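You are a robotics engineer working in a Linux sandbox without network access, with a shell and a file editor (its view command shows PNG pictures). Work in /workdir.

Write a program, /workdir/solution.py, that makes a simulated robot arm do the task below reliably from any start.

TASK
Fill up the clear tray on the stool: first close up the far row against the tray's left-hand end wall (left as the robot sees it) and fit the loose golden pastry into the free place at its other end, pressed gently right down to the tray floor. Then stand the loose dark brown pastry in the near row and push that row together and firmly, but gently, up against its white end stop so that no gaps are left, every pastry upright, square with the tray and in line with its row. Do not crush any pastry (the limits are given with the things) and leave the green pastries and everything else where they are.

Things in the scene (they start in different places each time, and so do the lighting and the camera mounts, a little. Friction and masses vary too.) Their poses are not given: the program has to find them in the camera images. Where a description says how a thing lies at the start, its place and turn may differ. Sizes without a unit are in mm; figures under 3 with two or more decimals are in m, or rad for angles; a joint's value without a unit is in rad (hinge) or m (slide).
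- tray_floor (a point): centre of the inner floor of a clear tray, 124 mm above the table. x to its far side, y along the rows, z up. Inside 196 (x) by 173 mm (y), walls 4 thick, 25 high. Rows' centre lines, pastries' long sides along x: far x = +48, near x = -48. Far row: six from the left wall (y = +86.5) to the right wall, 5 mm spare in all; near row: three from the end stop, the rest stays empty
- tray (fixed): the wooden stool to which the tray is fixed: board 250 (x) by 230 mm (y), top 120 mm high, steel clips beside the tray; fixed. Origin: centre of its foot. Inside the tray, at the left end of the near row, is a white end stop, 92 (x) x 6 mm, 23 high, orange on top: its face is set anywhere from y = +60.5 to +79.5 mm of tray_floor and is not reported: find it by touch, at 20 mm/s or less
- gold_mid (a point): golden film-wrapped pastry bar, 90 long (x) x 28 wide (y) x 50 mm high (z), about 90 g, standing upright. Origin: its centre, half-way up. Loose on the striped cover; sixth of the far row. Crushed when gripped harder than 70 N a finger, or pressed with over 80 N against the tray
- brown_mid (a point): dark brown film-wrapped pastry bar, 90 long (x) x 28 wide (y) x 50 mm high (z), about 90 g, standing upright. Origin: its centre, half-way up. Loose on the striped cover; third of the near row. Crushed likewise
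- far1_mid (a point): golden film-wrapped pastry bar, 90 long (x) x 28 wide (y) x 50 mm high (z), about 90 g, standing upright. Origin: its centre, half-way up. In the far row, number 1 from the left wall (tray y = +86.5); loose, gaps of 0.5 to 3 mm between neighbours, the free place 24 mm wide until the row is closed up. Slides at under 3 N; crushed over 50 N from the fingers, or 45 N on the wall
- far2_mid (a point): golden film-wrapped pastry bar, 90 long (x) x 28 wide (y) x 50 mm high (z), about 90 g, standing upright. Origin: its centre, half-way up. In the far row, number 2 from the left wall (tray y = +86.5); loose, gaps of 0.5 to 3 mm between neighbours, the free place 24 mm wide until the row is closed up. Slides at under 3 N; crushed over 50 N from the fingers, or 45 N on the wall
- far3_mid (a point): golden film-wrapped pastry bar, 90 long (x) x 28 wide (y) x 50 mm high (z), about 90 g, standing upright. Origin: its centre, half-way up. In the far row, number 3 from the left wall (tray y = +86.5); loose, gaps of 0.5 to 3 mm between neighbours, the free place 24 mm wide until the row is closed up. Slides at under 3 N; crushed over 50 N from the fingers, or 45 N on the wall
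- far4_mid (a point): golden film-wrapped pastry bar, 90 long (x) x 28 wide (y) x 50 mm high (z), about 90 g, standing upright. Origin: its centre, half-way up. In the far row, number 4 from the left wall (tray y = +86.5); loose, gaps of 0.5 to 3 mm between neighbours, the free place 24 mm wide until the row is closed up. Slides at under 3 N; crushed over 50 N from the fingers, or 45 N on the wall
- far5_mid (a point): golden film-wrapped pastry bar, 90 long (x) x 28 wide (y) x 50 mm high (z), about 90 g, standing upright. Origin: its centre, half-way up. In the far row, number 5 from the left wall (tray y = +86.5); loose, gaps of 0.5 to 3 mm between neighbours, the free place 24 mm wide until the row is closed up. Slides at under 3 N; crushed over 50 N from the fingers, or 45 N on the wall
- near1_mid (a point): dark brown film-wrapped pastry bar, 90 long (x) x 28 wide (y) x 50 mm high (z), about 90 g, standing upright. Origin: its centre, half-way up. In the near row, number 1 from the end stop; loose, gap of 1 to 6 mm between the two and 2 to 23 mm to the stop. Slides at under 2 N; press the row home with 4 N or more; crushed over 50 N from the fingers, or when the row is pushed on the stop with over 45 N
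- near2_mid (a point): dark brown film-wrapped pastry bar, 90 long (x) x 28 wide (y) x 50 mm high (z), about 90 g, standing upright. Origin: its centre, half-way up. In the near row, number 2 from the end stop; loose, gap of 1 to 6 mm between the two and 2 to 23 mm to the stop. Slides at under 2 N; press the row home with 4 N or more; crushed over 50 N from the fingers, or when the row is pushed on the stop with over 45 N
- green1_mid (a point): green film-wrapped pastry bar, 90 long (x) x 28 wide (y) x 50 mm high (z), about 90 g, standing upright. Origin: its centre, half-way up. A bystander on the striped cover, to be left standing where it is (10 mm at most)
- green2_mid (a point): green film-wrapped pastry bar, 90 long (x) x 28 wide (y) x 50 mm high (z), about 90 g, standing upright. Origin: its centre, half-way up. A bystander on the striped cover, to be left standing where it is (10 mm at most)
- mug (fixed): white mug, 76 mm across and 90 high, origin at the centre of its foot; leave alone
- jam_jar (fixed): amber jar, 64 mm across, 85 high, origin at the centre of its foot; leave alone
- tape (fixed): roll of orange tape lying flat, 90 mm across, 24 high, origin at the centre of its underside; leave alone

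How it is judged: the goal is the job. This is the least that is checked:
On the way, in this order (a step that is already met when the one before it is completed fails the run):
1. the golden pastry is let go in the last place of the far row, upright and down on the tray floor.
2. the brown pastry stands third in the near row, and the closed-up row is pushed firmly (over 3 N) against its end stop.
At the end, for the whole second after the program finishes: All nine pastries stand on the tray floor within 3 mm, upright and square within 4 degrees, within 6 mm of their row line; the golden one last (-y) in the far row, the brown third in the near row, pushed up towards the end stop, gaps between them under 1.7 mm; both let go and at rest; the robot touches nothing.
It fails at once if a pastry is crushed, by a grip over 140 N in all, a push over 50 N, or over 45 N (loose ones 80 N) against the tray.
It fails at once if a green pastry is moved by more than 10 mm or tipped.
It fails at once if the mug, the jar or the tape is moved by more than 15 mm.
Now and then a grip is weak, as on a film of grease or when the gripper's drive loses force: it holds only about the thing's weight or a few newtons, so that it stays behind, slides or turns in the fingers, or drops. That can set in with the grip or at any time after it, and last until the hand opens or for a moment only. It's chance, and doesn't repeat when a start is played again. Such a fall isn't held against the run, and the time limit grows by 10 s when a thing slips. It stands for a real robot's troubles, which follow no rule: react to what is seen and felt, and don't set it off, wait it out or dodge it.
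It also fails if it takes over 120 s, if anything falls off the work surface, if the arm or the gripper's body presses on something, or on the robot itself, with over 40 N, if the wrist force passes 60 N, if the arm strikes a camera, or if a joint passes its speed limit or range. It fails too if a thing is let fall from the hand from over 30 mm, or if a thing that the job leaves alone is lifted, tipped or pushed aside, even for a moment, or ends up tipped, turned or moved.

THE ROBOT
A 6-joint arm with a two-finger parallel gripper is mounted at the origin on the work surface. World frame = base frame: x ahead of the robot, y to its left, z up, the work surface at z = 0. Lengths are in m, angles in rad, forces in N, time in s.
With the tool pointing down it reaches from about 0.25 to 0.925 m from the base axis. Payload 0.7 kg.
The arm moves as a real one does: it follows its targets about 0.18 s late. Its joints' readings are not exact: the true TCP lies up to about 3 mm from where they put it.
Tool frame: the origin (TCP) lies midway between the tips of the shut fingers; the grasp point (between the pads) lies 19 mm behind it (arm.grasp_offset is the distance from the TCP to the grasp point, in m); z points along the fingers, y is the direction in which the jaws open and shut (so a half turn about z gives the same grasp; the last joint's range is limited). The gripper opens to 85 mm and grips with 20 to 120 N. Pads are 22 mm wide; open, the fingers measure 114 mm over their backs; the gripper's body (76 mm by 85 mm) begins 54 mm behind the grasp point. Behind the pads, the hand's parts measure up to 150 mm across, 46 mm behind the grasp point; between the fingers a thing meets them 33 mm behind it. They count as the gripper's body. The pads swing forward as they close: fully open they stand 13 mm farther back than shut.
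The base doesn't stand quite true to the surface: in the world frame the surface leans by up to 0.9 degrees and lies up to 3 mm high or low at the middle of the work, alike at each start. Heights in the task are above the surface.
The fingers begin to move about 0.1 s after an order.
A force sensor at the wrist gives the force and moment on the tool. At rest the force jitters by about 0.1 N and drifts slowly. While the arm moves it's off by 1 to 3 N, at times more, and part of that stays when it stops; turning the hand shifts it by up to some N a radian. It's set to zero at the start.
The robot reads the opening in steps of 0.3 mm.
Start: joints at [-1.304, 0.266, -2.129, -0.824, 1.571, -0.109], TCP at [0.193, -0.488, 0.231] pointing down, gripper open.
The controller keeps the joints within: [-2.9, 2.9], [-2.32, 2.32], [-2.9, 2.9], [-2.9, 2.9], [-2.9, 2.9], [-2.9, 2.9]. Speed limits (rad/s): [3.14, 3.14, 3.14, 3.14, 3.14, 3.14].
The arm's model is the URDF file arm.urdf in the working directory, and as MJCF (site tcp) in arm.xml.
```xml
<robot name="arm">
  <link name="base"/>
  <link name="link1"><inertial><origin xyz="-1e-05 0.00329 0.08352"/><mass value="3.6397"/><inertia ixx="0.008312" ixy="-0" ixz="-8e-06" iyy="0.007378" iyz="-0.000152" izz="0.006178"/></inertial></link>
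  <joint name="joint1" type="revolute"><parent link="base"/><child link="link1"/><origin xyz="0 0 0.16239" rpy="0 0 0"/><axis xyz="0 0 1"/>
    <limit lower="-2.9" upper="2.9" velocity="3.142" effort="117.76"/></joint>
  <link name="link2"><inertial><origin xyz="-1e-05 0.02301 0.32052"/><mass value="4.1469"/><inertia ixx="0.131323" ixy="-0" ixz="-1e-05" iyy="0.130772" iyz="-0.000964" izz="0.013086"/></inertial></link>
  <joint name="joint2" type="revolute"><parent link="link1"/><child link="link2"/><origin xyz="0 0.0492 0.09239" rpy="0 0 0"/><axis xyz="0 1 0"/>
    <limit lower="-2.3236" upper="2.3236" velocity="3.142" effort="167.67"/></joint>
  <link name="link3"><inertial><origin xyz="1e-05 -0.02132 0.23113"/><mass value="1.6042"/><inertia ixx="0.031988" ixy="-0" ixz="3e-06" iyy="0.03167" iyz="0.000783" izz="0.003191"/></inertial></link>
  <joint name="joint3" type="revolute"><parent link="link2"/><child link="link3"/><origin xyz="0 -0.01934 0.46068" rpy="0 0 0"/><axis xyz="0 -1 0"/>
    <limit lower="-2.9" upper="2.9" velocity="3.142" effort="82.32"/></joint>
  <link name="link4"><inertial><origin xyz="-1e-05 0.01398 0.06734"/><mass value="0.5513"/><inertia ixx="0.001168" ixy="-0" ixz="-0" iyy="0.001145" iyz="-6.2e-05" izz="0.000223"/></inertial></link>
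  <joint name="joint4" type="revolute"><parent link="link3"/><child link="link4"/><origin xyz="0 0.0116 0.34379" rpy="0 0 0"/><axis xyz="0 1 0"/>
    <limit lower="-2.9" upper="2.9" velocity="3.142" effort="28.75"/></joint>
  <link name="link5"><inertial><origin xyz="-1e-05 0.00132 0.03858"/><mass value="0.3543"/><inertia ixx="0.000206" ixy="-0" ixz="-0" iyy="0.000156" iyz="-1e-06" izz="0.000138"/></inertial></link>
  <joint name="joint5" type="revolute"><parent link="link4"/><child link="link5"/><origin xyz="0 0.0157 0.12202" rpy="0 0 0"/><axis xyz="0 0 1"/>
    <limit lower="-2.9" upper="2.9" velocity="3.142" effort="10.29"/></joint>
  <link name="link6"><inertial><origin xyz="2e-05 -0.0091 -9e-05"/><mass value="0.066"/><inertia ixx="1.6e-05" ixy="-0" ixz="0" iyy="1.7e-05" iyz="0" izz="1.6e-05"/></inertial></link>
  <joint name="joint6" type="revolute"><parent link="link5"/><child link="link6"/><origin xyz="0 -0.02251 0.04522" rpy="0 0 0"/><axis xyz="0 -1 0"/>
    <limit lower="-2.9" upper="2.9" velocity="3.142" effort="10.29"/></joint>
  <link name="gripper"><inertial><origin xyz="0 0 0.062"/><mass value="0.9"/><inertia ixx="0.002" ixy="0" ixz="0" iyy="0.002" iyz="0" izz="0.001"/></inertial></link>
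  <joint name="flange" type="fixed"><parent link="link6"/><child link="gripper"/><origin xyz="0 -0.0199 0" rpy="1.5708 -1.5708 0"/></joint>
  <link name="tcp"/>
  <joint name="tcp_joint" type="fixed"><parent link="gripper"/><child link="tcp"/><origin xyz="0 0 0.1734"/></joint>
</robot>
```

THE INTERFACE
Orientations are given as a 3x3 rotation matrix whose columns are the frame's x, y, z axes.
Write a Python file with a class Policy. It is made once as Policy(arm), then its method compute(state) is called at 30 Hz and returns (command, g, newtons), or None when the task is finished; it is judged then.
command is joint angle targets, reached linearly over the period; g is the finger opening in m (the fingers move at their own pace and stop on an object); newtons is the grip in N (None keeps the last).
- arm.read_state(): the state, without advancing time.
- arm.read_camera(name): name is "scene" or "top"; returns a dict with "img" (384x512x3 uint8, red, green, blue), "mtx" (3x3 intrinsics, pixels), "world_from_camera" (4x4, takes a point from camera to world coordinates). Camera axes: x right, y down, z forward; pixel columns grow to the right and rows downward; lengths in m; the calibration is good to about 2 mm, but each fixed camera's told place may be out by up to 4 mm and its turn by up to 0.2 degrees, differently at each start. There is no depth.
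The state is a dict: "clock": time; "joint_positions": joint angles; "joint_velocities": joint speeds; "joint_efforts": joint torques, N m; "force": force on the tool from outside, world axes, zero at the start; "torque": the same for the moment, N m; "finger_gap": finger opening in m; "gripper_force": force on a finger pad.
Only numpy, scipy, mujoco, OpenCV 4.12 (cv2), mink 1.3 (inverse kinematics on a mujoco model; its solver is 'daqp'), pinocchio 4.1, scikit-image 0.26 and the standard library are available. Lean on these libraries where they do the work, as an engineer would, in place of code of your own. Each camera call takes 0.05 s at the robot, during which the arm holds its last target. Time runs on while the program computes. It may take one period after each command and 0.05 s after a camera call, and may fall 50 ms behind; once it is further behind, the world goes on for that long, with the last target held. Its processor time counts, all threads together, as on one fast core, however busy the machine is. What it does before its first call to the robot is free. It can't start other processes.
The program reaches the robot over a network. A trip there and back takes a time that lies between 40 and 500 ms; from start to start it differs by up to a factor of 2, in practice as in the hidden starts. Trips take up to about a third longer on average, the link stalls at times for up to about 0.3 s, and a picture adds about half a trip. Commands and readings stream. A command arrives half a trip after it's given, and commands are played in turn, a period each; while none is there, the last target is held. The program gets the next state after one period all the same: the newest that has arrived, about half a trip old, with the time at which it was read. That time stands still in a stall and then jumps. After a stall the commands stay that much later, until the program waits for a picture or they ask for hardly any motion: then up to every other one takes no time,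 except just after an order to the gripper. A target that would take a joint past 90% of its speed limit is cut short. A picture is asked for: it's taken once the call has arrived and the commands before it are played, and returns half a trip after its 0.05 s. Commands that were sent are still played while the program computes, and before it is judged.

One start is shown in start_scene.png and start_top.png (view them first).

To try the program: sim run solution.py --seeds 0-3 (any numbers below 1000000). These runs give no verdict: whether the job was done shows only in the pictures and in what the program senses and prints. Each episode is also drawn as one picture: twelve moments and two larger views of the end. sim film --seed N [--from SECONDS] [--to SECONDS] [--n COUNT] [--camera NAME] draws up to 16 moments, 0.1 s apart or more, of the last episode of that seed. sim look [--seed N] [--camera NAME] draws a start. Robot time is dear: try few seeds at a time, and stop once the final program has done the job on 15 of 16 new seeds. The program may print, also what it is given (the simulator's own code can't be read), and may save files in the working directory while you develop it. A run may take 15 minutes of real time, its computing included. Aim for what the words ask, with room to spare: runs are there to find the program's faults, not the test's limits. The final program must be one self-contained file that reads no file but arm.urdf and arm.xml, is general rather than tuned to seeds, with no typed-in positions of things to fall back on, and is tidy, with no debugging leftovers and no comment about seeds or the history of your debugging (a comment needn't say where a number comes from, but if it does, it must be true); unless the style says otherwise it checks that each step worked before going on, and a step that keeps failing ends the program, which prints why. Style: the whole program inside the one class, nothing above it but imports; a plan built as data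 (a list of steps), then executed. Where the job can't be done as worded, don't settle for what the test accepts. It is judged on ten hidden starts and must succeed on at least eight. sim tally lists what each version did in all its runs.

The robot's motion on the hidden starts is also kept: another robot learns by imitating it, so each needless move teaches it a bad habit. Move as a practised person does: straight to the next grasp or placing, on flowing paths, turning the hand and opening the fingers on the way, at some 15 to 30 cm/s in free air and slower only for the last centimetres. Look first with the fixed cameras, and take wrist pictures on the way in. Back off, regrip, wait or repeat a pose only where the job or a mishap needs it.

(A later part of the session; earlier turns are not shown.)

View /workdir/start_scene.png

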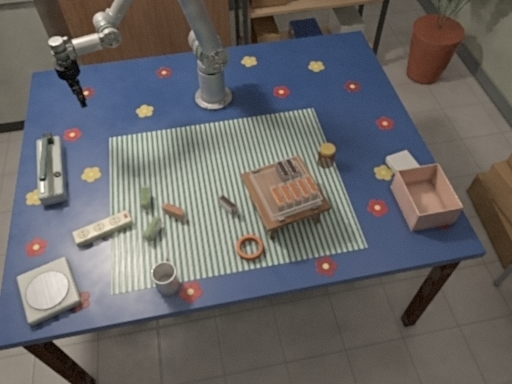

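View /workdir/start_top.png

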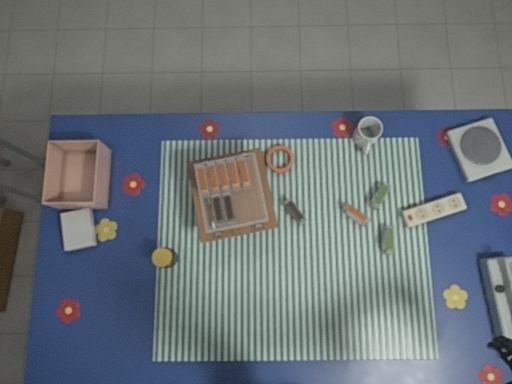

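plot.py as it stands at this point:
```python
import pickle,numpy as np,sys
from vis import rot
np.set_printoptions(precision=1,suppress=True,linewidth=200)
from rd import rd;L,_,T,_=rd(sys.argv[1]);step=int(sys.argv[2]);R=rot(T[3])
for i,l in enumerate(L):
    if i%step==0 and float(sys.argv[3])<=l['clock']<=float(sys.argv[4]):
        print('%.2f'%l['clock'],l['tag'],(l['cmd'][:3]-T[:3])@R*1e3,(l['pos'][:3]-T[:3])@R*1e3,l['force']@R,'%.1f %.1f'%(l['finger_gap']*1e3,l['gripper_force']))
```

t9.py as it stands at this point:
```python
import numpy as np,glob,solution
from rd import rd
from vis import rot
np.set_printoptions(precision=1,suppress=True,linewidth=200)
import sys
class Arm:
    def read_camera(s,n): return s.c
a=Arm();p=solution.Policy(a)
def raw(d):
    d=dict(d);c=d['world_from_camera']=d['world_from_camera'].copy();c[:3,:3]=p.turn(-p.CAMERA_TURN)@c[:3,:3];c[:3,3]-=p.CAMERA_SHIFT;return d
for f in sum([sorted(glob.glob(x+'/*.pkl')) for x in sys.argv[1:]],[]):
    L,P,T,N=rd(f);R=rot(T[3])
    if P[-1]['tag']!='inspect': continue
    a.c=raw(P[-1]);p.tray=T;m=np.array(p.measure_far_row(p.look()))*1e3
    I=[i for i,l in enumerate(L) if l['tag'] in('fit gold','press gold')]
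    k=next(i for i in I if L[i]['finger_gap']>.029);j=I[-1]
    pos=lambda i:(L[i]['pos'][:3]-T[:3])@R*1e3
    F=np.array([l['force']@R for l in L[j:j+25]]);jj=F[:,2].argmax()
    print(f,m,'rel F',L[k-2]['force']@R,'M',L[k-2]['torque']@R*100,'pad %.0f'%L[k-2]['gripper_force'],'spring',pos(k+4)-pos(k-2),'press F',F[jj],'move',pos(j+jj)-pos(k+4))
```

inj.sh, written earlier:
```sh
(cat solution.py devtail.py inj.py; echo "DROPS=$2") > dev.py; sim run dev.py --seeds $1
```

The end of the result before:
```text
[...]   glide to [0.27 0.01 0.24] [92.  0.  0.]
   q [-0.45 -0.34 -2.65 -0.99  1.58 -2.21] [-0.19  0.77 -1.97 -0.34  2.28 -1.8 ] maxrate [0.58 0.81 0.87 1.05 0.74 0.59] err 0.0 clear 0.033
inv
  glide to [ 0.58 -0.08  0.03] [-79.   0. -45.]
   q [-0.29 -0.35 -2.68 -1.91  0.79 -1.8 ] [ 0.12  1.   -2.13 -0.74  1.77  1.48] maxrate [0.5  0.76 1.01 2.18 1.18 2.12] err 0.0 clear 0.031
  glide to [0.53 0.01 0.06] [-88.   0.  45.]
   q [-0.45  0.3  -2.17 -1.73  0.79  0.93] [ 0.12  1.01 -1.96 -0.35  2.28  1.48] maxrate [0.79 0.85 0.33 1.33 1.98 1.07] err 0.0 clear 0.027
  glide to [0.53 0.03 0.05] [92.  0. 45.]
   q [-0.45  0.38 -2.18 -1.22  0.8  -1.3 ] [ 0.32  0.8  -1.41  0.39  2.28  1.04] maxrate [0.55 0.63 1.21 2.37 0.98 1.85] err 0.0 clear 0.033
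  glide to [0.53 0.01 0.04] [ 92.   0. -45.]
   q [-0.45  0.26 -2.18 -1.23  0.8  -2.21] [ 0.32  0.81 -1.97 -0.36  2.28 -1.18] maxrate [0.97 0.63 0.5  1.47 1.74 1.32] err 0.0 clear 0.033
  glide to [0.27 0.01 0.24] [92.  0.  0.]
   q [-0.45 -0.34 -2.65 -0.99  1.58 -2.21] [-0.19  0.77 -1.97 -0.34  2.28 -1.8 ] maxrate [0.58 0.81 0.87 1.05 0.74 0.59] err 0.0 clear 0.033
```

```bash
cd /workdir && sh inj.sh 23 "[('close far row',lambda x,y,z:y>-250 and z>20)]"; sh inj.sh 24 "[('stand brown',lambda x,y,z:y>-300 and z>10)]"; python ev.py 2
```

View /workdir/z1.png

```text
seed 23: ran (85.62 s, 0.28 s of it while the program computed)
  peaks (forces smoothed over 0.04 s; joint_speed as a share of its limit): {'wrist_N': 17.33, 'joint_speed': 0.71}
  printed:
      log 578_73
      inject 4.8 [-107. -227.   21.]
    5.6 s, close far row: the pastry slipped out of the fingers.
    The gold pastry is on its side.
    The gold pastry is upside down.
      gap, x [ 0.3 -0.2]  | pick gold 4.0s shift [1. 5.] | pick gold 55.0s shift [1. 5.] | fit gold 62.3s shift [0.9 3.7] | press gold 63.8s | stand brown 73.5s
    The tray is filled.
seed 23 drawn, picture: /workdir/pics/film_64_23.png
1 run
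seed 24: ran (77.02 s, 0.29 s of it while the program computed)
  peaks (forces smoothed over 0.04 s; joint_speed as a share of its limit): {'wrist_N': 18.75, 'joint_speed': 0.73}
  printed:
      log 466_226
      inject 21.4 [ -87. -297.   61.]
    22.5 s, stand brown: the pastry slipped out of the fingers.
    The brown pastry is on its side.
      gap, x [ 3.5 -1.8]  | pick gold 4.5s shift [ 3.5 -5.5] | fit gold 12.9s shift [ 3.5 -4. ] | press gold 15.9s | stand brown 59.5s
    The far row has a gap.
    The tray is filled.
seed 24 drawn, picture: /workdir/pics/film_65_24.png
1 run
578_73 t 84 gold x [ 1.   1.2 -0.8  0.8 -0.8  0.1] pitch [27.7 28.1 28.1 28.  27.8] | brown x [-0.2 -1.   0.7] pitch [27.9 28.4]
466_226 t 75 gold x [-0.1  0.9  1.8 -1.7  0.7 -1.6] pitch [28.1 27.8 28.3 28.8 31.3] | brown x [-0.2  1.1 -3. ] pitch [29.7 18.3]
```

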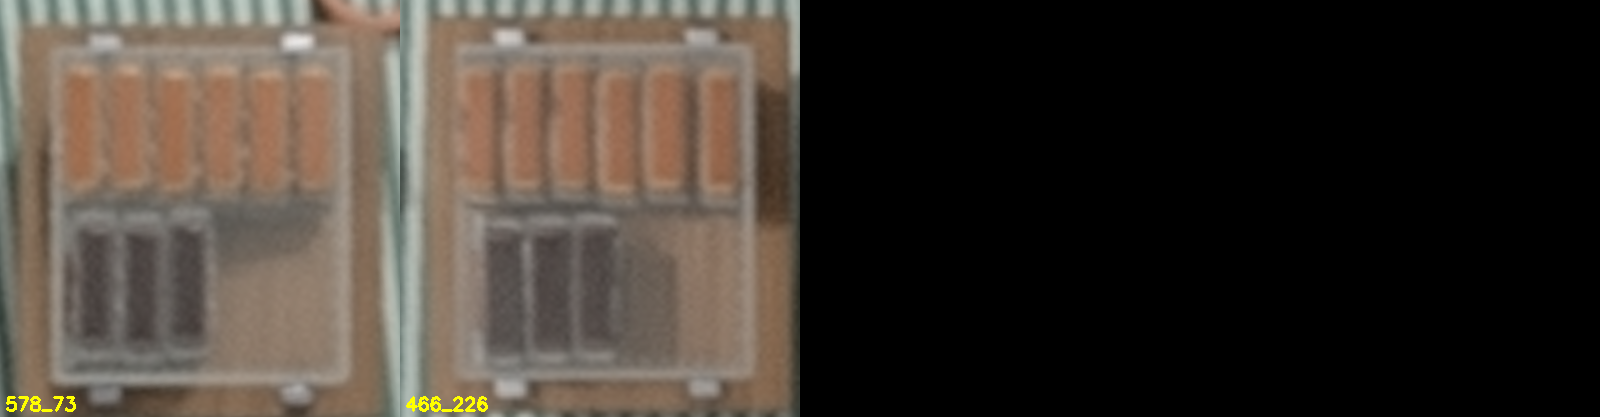

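```bash
cd /workdir && python plot.py 466_226 2 10.5 17.2 | cut -c1-130; python t9.py runs; python plot.py 466_226 6 69 77 | cut -c1-130
```

```text
10.52 fit gold [ 46.  -75.5  54.7] [ 46.  -75.5  57.7] [ 0.  -0.7 -0.9] 27.0 36.4
10.52 fit gold [ 46.  -75.5  54.7] [ 46.  -75.5  57.7] [ 0.  -0.7 -0.9] 27.0 36.4
10.57 fit gold [ 46.  -75.5  54.4] [ 46.  -75.5  57.4] [-0.1 -0.6 -0.9] 27.0 36.4
10.63 fit gold [ 46.  -75.5  54.1] [ 46.  -75.5  57.1] [-0.  -0.4 -0.7] 27.0 36.4
10.78 fit gold [ 46.  -75.5  53.5] [ 46.  -75.5  56.3] [ 0.1 -0.7 -0.9] 27.0 36.4
10.80 fit gold [ 46.  -75.5  53.2] [ 46.  -75.5  56.2] [ 0.1 -0.5 -0.9] 27.0 36.4
10.87 fit gold [ 46.  -75.5  53. ] [ 46.  -75.5  55.7] [ 0.3 -0.6 -0.7] 27.0 36.4
10.96 fit gold [ 46.  -75.2  53. ] [ 46.  -75.5  55.2] [ 0.4 -0.4 -1. ] 27.0 36.4
11.03 fit gold [ 46.  -74.7  53. ] [ 45.9 -75.5  54.9] [ 0.1 -0.3 -1.2] 27.0 36.4
11.12 fit gold [ 46.  -74.2  53. ] [ 46.  -75.5  54.6] [ 0.2 -0.6 -0.8] 27.0 36.4
11.20 fit gold [ 46.  -73.6  53. ] [ 46.  -75.5  54.4] [ 0.1 -0.4 -0.6] 27.0 36.4
11.27 fit gold [ 46.  -73.5  53. ] [ 46.  -75.5  54. ] [-0.  -0.5 -1. ] 27.0 36.4
11.32 fit gold [ 46.  -73.5  53. ] [ 46.  -75.5  53.7] [ 0.1 -0.6 -1. ] 27.0 36.4
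11.32 fit gold [ 46.  -73.5  53. ] [ 46.  -75.5  53.7] [ 0.1 -0.6 -1. ] 27.0 36.4
11.37 fit gold [ 46.  -73.4  53. ] [ 45.9 -75.5  53.3] [ 0.2 -0.6 -0.9] 27.0 36.4
11.43 fit gold [ 46.  -73.2  53. ] [ 45.9 -75.5  53.1] [ 0.1 -0.6 -1. ] 27.0 36.4
11.58 fit gold [ 46.  -72.7  53. ] [ 45.8 -74.8  52.9] [ 0.1 -1.3 -0.6] 27.0 36.4
11.64 fit gold [ 46.  -72.3  53. ] [ 45.7 -74.4  52.8] [ 0.2 -1.1 -0.6] 27.0 36.4
11.71 fit gold [ 46.  -72.1  53. ] [ 45.6 -74.1  52.8] [ 0.3 -1.1 -0.5] 27.0 36.4
11.77 fit gold [ 46.  -71.9  53. ] [ 45.5 -73.9  52.7] [ 0.1 -1.3 -1. ] 27.0 36.4
11.83 fit gold [ 46.  -71.7  53. ] [ 45.5 -73.7  52.7] [ 0.2 -1.2 -0.9] 27.0 36.4
11.93 fit gold [ 46.  -71.6  53. ] [ 45.4 -73.6  52.6] [ 0.4 -1.3 -0.8] 27.0 36.4
12.00 fit gold [ 46.  -71.5  53. ] [ 45.4 -73.5  52.6] [ 0.4 -1.6 -1. ] 27.0 36.4
12.07 fit gold [ 46.  -71.2  53. ] [ 45.3 -73.2  52.5] [ 0.3 -1.4 -0.8] 27.0 36.4
12.13 fit gold [ 46.  -70.9  53. ] [ 45.2 -72.9  52.5] [ 0.  -1.4 -0.6] 27.0 36.4
12.20 fit gold [ 46.  -70.5  53. ] [ 45.1 -72.5  52.4] [ 0.4 -1.5 -0.8] 27.0 36.4
12.25 fit gold [ 46.  -70.3  53. ] [ 45.  -72.3  52.4] [ 0.2 -1.4 -0.9] 27.0 36.4
12.25 fit gold [ 46.  -70.3  53. ] [ 45.  -72.3  52.4] [ 0.2 -1.4 -0.9] 27.0 36.4
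12.31 fit gold [ 46.  -70.1  53. ] [ 45.  -72.1  52.3] [ 0.3 -1.5 -0.6] 27.0 36.4
12.38 fit gold [ 46. -70.  53.] [ 44.9 -72.   52.3] [ 0.3 -1.5 -1.2] 27.0 36.4
12.50 fit gold [ 46.  -69.8  53. ] [ 45.1 -71.8  52.4] [ 0.  -2.9 -1.3] 27.0 36.4
12.59 fit gold [ 46.  -69.7  53. ] [ 45.5 -71.7  52.6] [-0.2 -4.3 -1.3] 27.0 36.4
12.65 fit gold [ 45.7 -71.6  53. ] [ 45.8 -71.6  52.7] [-0.3 -5.3 -1. ] 27.0 36.4
12.72 fit gold [ 45.7 -71.6  53. ] [ 45.9 -71.5  52.8] [-0.8 -6.6 -1.1] 27.0 36.4
12.80 fit gold [ 45.7 -71.6  53. ] [ 45.9 -71.5  52.8] [-0.5 -7.4 -1.1] 27.0 36.4
12.87 fit gold [ 45.7 -71.6  53. ] [ 46.  -71.5  52.8] [-0.6 -7.7 -0.8] 27.0 36.4
12.92 fit gold [ 45.7 -71.6  53. ] [ 46.  -71.5  52.8] [-0.9 -8.2 -1. ] 27.0 36.4
12.92 fit gold [ 45.7 -71.6  53. ] [ 46.  -71.5  52.8] [-0.9 -8.2 -1. ] 27.0 36.4
12.92 press gold [ 46.  -71.6  53.8] [ 46.  -71.5  52.8] [-0.9 -8.2 -1. ] 27.0 36.4
13.13 press gold [ 46.9 -71.6  56.3] [ 46.  -71.5  52.8] [-0.8 -8.6 -0.7] 27.0 36.5
13.19 press gold [ 48.9 -71.6  61.6] [ 46.  -71.4  52.8] [-0.5 -8.2 -0.9] 27.6 19.0
13.26 press gold [ 50.5 -71.6  65.1] [ 45.9 -70.8  52.8] [-0.2 -0.4  0. ] 33.8 0.0
13.33 press gold [ 51.3 -71.6  63.5] [ 45.9 -70.8  52.8] [ 0.  -0.4 -0.2] 34.1 0.0
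13.40 press gold [ 51.3 -71.6  60.1] [ 45.9 -70.8  52.8] [ 0.4 -0.7 -0.1] 34.1 0.0
13.47 press gold [ 51.3 -71.6  57.5] [ 45.9 -70.8  52.9] [-0.  -0.5  0.2] 34.1 0.0
13.53 press gold [ 51.3 -71.6  55.6] [ 45.9 -70.8  52.8] [ 0.2 -0.6  0.2] 34.1 0.0
13.58 press gold [ 51.3 -71.6  54.7] [ 45.9 -70.8  52.9] [ 0.3 -0.6 -0.1] 34.1 0.0
13.65 press gold [ 51.3 -71.6  54. ] [ 45.9 -70.7  52.8] [ 0.3 -0.5 -0.2] 31.5 0.0
13.72 press gold [ 51.3 -71.6  53.5] [ 45.5 -70.8  52.5] [ 0.  -0.8 -0.5] 21.8 0.0
13.78 press gold [ 51.3 -71.6  52.9] [ 45.8 -70.8  53.6] [ 0.1 -0.4 -0.6] 13.3 0.0
13.84 press gold [ 51.3 -71.6  52.9] [ 47.5 -70.5  57.4] [-0.1 -1.1  0.4] 3.1 0.0
13.89 press gold [ 51.3 -71.6  52.9] [ 49.1 -70.2  60.4] [-0.1 -0.6  1.1] 0.0 0.0
13.96 press gold [ 51.3 -71.6  52.9] [ 50.4 -70.   62. ] [ 0.3 -0.3  0.3] 0.0 0.0
13.98 press gold [ 51.3 -71.6  52.9] [ 50.5 -70.   62. ] [ 0.2 -0.4  0.3] 0.0 0.0
14.04 press gold [ 51.3 -71.6  52.9] [ 50.6 -70.   62. ] [-0.2 -0.5 -0. ] 0.0 0.0
14.11 press gold [ 51.3 -71.6  52.9] [ 51.8 -69.9  61.6] [-0.1 -0.8  0.5] 0.0 0.0
14.18 press gold [ 51.3 -71.6  52.9] [ 52.8 -70.1  60.3] [ 0.3 -0.5  0.3] 0.0 0.0
14.24 press gold [ 51.3 -71.6  52.9] [ 53.4 -70.4  58.7] [ 0.3  0.  -0.3] 0.0 0.0
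14.32 press gold [ 51.3 -71.6  52.9] [ 52.8 -70.9  56.5] [ 0.5 -0.2 -0.1] 0.0 0.0
14.45 press gold [ 51.3 -71.6  52.7] [ 52.  -71.3  54.2] [ 0.1 -0.1  0.4] 0.0 0.0
14.52 press gold [ 51.3 -71.6  52.1] [ 51.8 -71.4  53.7] [ 0.2 -0.4 -0.1] 0.0 0.0
14.58 press gold [ 51.3 -71.6  51.7] [ 51.7 -71.5  53.5] [ 0.3 -0.4 -0.2] 0.0 0.0
14.66 press gold [ 51.3 -71.6  51.5] [ 51.6 -71.5  53.3] [ 0.3 -0.5 -0.1] 0.0 0.0
14.72 press gold [ 51.3 -71.6  51.4] [ 51.5 -71.5  53.2] [ 0.3 -0.3  0. ] 0.0 0.0
14.80 press gold [ 51.3 -71.6  51.3] [ 51.5 -71.6  53.1] [ 0.2 -0.5 -0.1] 0.0 0.0
14.87 press gold [ 51.3 -71.6  51.2] [ 51.4 -71.6  53. ] [ 0.3 -0.4  0.1] 0.0 0.0
14.93 press gold [ 51.3 -71.6  51. ] [ 51.4 -71.6  52.8] [ 0.3 -0.5  0.1] 0.0 0.0
14.99 press gold [ 51.3 -71.6  50.7] [ 51.4 -71.6  52.5] [ 0.4 -0.5 -0.1] 0.0 0.0
15.04 press gold [ 51.3 -71.6  50.3] [ 51.4 -71.6  52.1] [ 0.2 -0.1 -0. ] 0.0 0.0
15.10 press gold [ 51.3 -71.6  50. ] [ 51.3 -71.6  51.8] [ 0.6 -0.4  0.1] 0.0 0.0
15.17 press gold [ 51.3 -71.6  49.8] [ 51.3 -71.6  51.6] [ 0.6 -0.3  0.1] 0.0 0.0
15.21 press gold [ 51.3 -71.6  49.7] [ 51.3 -71.6  51.5] [ 0.3 -0.4  0.2] 0.0 0.0
15.28 press gold [ 51.3 -71.6  49.6] [ 51.3 -71.6  51.4] [ 0.5 -0.3  0.2] 0.0 0.0
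15.39 press gold [ 51.3 -71.6  49.4] [ 51.3 -71.6  51.2] [ 0.4 -0.6  0.1] 0.0 0.0
15.44 press gold [ 51.3 -71.6  49.3] [ 51.4 -71.6  51.1] [ 0.2 -0.3  0.1] 0.0 0.0
15.48 press gold [ 51.3 -71.6  49.1] [ 51.3 -71.6  50.9] [ 0.5 -0.2  0.2] 0.0 0.0
15.55 press gold [ 51.3 -71.6  48.7] [ 51.3 -71.6  50.5] [ 0.  -0.5  0.2] 0.0 0.0
15.66 press gold [ 51.3 -71.6  48.3] [ 51.4 -71.6  50.1] [-0.2 -0.6  1.7] 0.0 0.9
15.73 press gold [ 51.3 -71.6  48.3] [ 51.6 -71.5  50.1] [-0.5 -0.4  2. ] 0.0 1.1
15.80 press gold [ 51.3 -71.6  48.3] [ 51.7 -71.5  50.1] [-0.5 -0.6  2.7] 0.0 1.4
15.87 press gold [ 51.3 -71.6  48.3] [ 51.8 -71.5  50.1] [-0.8 -0.8  3.6] 0.0 1.8
15.93 pick brown [ 51.3 -71.6  49.9] [ 51.9 -71.5  50.1] [-0.9 -0.6  4.7] 0.0 2.3
16.00 pick brown [ 51.3 -71.6  54.5] [ 52.1 -71.5  50.1] [-1.3 -0.9  6.1] 0.0 3.0
16.07 pick brown [ 51.3 -71.6  62.1] [ 52.3 -71.4  50. ] [-1.7 -0.8  8.1] 0.0 4.0
16.12 pick brown [ 51.2 -72.   68.4] [ 52.4 -71.4  50.1] [-2. -1.  9.] 0.0 4.5
16.19 pick brown [ 50.2 -74.8  72.6] [ 52.5 -71.4  50.1] [-1.7 -1.   9.1] 0.0 4.6
16.24 pick brown [ 48.1 -80.9  75.6] [ 52.6 -71.4  50.1] [-1.9 -0.7  9.7] 0.0 4.7
16.29 pick brown [ 44.9 -90.5  77. ] [ 52.6 -71.4  50. ] [-1.9 -0.9  9.2] 0.0 4.7
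16.36 pick brown [  40.6 -103.1   76.9] [ 52.6 -71.4  50. ] [-1.8 -1.1  9.3] 0.0 4.7
16.45 pick brown [  35.3 -118.5   75.3] [ 51.9 -71.5  50.1] [ 2.7 -0.3  7.5] 0.0 3.7
16.52 pick brown [  29.4 -135.9   72.5] [ 48.6 -72.   50.6] [-0.3 -0.7 -0.8] 0.0 0.0
16.58 pick brown [  23.4 -153.3   69.6] [ 47.4 -72.3  55. ] [-0.2 -0.7  0.1] 0.0 0.0
16.67 pick brown [  17.5 -170.8   66.6] [ 48.5 -73.9  63.8] [-0.1  0.2  0.6] 0.0 0.0
16.73 pick brown [  11.5 -188.2   63.7] [ 48.5 -77.8  69.8] [-0.6  0.2  0.4] 0.0 0.0
16.77 pick brown [   5.6 -205.7   60.8] [ 49.  -81.5  73.6] [0.5 0.1 1. ] 0.0 0.0
16.79 pick brown [  -0.4 -223.1   57.8] [ 49.1 -83.4  74.8] [ 0.6 -0.   0.6] 0.0 0.0
16.86 pick brown [  -6.3 -240.6   54.9] [ 46.5 -92.5  77.2] [1.1 0.  1.1] 0.0 0.0
16.96 pick brown [ -12.3 -258.    52. ] [  38.7 -111.8   75.6] [-0.4 -0.7  0.2] 3.6 0.0
17.02 pick brown [ -18.3 -275.5   49.1] [  33.5 -127.4   73.8] [ 0.4 -0.2 -0.5] 13.3 0.0
17.10 pick brown [ -24.2 -292.9   46.1] [  27.3 -146.1   71. ] [ 0.1 -0.1 -0.4] 24.4 0.0
17.17 pick brown [ -30.2 -310.3   43.2] [  21.4 -163.3   68.3] [-0.1 -0.8 -0. ] 34.6 0.0
runs/466_226.pkl [ 3.5 -1.8] rel F [-0.6 -8.6 -0.7] M [-160.    22.6   28.1] pad 36 spring [-0.   0.7  0.1] press F [ 2.9 -0.2  9.9] move [ 6.6 -0.6 -2.8]
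runs/486_257.pkl [ 0.8 -1.4] rel F [-1.6 -7.4 -0.7] M [-146.7   22.1    5.5] pad 13 spring [-0.1  0.5  0.1] press F [-6.2 -5.9 14. ] move [ 0.5  0.1 -2.2]
runs/562_143.pkl [ 0.5 -4.1] rel F [-4.2 -0.1 16.9] M [22.7 67.3 -2.5] pad 31 spring [-1.6  0.8 -1.5] press F [ 0.9 -1.1  8.3] move [153.8 205.3 133.4]
runs/578_73.pkl [ 0.3 -0.2] rel F [-0.5 -6.9 -0.2] M [-155.1   -7.6   25.9] pad 31 spring [-0.   0.8  0. ] press F [-1.3  0.6  8.6] move [ 1.1 -0.2 -3. ]
runs/603_212.pkl [ 0.8 -0.7] rel F [ 0.6 -7.5  0.2] M [-142.7   -9.2    9.1] pad 31 spring [-0.   0.8  0. ] press F [ 2.9 -0.2  7.2] move [ 0.7  0.  -2.6]
69.17 push near row [ -66.6 -193.8  100. ] [ -56.4 -139.    95.5] [ 0.7 -1.2 -0.2] 0.0 0.0
70.00 inspect [ -65.5 -193.2   99.6] [ -66.6 -193.8  100. ] [ 0.8 -0.1 -0.2] 0.0 0.0
70.17 inspect [ -47.3 -179.6   94.1] [ -66.6 -194.   100. ] [ 0.8  0.1 -0.1] 0.0 0.0
70.38 inspect [  -8.6 -150.6   82.3] [ -66.7 -194.   100. ] [ 0.9 -0.  -0.3] 0.0 0.0
70.58 inspect [  30.7 -121.    70.3] [ -64.5 -191.9   98.1] [-0.5 -0.9  0.1] 0.0 0.0
70.80 inspect [  49.6 -106.9   61.7] [ -36.3 -172.3   90.7] [ 0.1 -1.  -0.4] 0.0 0.0
70.99 inspect [  51.3 -105.6   42.9] [   1.2 -144.6   79.3] [-0.1 -0.4  0.4] 0.0 0.0
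71.19 inspect [  51.3 -105.6   32.5] [  34.6 -119.4   68.5] [ 1.3 -0.1  0.1] 0.0 0.0
71.37 inspect [  51.3 -105.6   29. ] [  48.  -108.9   58.5] [ 1.7 -0.   0.8] 0.0 0.0
71.58 inspect [  51.3 -102.    29. ] [  53.5 -106.    42.3] [ 1.  -0.1 -0.1] 0.0 0.0
71.78 inspect [ 51.3 -99.6  29. ] [  52.1 -105.8   32.5] [ 1.4 -0.  -0.1] 0.0 0.0
71.97 inspect [ 51.3 -99.6  29. ] [  51.7 -104.8   29.6] [ 0.8 -0.3 -0.4] 0.0 0.0
72.18 inspect [ 51.3 -99.5  29. ] [  51.  -101.7   29. ] [ 0.5 -0.  -0.2] 0.0 0.0
72.34 inspect [ 51.3 -97.9  29. ] [  50.6 -100.    28.6] [ 0.9 -0.5  0.1] 0.0 0.1
72.54 inspect [ 51.3 -97.5  29. ] [ 50.5 -99.7  28.5] [ 0.8 -0.6  0. ] 0.0 0.1
72.77 inspect [ 51.3 -97.5  29. ] [ 50.5 -99.7  28.5] [ 0.8 -0.5 -0.1] 0.0 0.1
72.95 inspect [ 51.3 -96.7  29. ] [ 50.7 -98.9  28.6] [ 1.1 -0.7 -0.4] 0.0 0.1
73.20 inspect [ 51.3 -95.3  29. ] [ 51.4 -97.5  29.1] [ 0.7 -0.6 -0.1] 0.0 0.1
73.33 inspect [ 51.3 -95.2  29. ] [ 51.4 -97.4  29.1] [ 1.1 -0.5  0.3] 0.0 0.1
73.57 inspect [ 51.3 -94.5  29. ] [ 51.4 -96.7  29.1] [ 1.  -4.  -0.3] -0.0 1.8
73.75 inspect [  51.3 -103.2   29.1] [ 51.5 -96.6  29.1] [-0.8 -7.4  2.9] -0.0 3.5
73.93 inspect [  51.3 -110.4   46.5] [ 51.5 -96.6  29.1] [-1.3 -9.   3.1] -0.0 4.2
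74.17 inspect [  49.  -112.1   77.5] [ 51.5 -96.6  29.1] [-1.5 -9.8  3.9] -0.0 4.8
74.38 inspect [  30.4 -125.3   87.7] [  51.7 -101.2   29.2] [ 1.2  0.  -1. ] 0.0 0.0
74.58 inspect [  -9.6 -153.6   92.7] [  49.2 -108.3   48.7] [ 0.6 -0.6 -0.1] 0.0 0.0
74.75 inspect [ -42.7 -177.1   97. ] [  47.  -111.2   72.3] [ 0.1  0.2 -0.4] 0.0 0.0
74.94 inspect [ -58.1 -188.    98.9] [  32.3 -124.4   87. ] [2.4 0.  0.4] 0.0 0.0
75.13 inspect [ -65.1 -192.9   99.8] [  -4.  -149.9   91.6] [ 0.9  0.2 -0.5] 0.0 0.0
```

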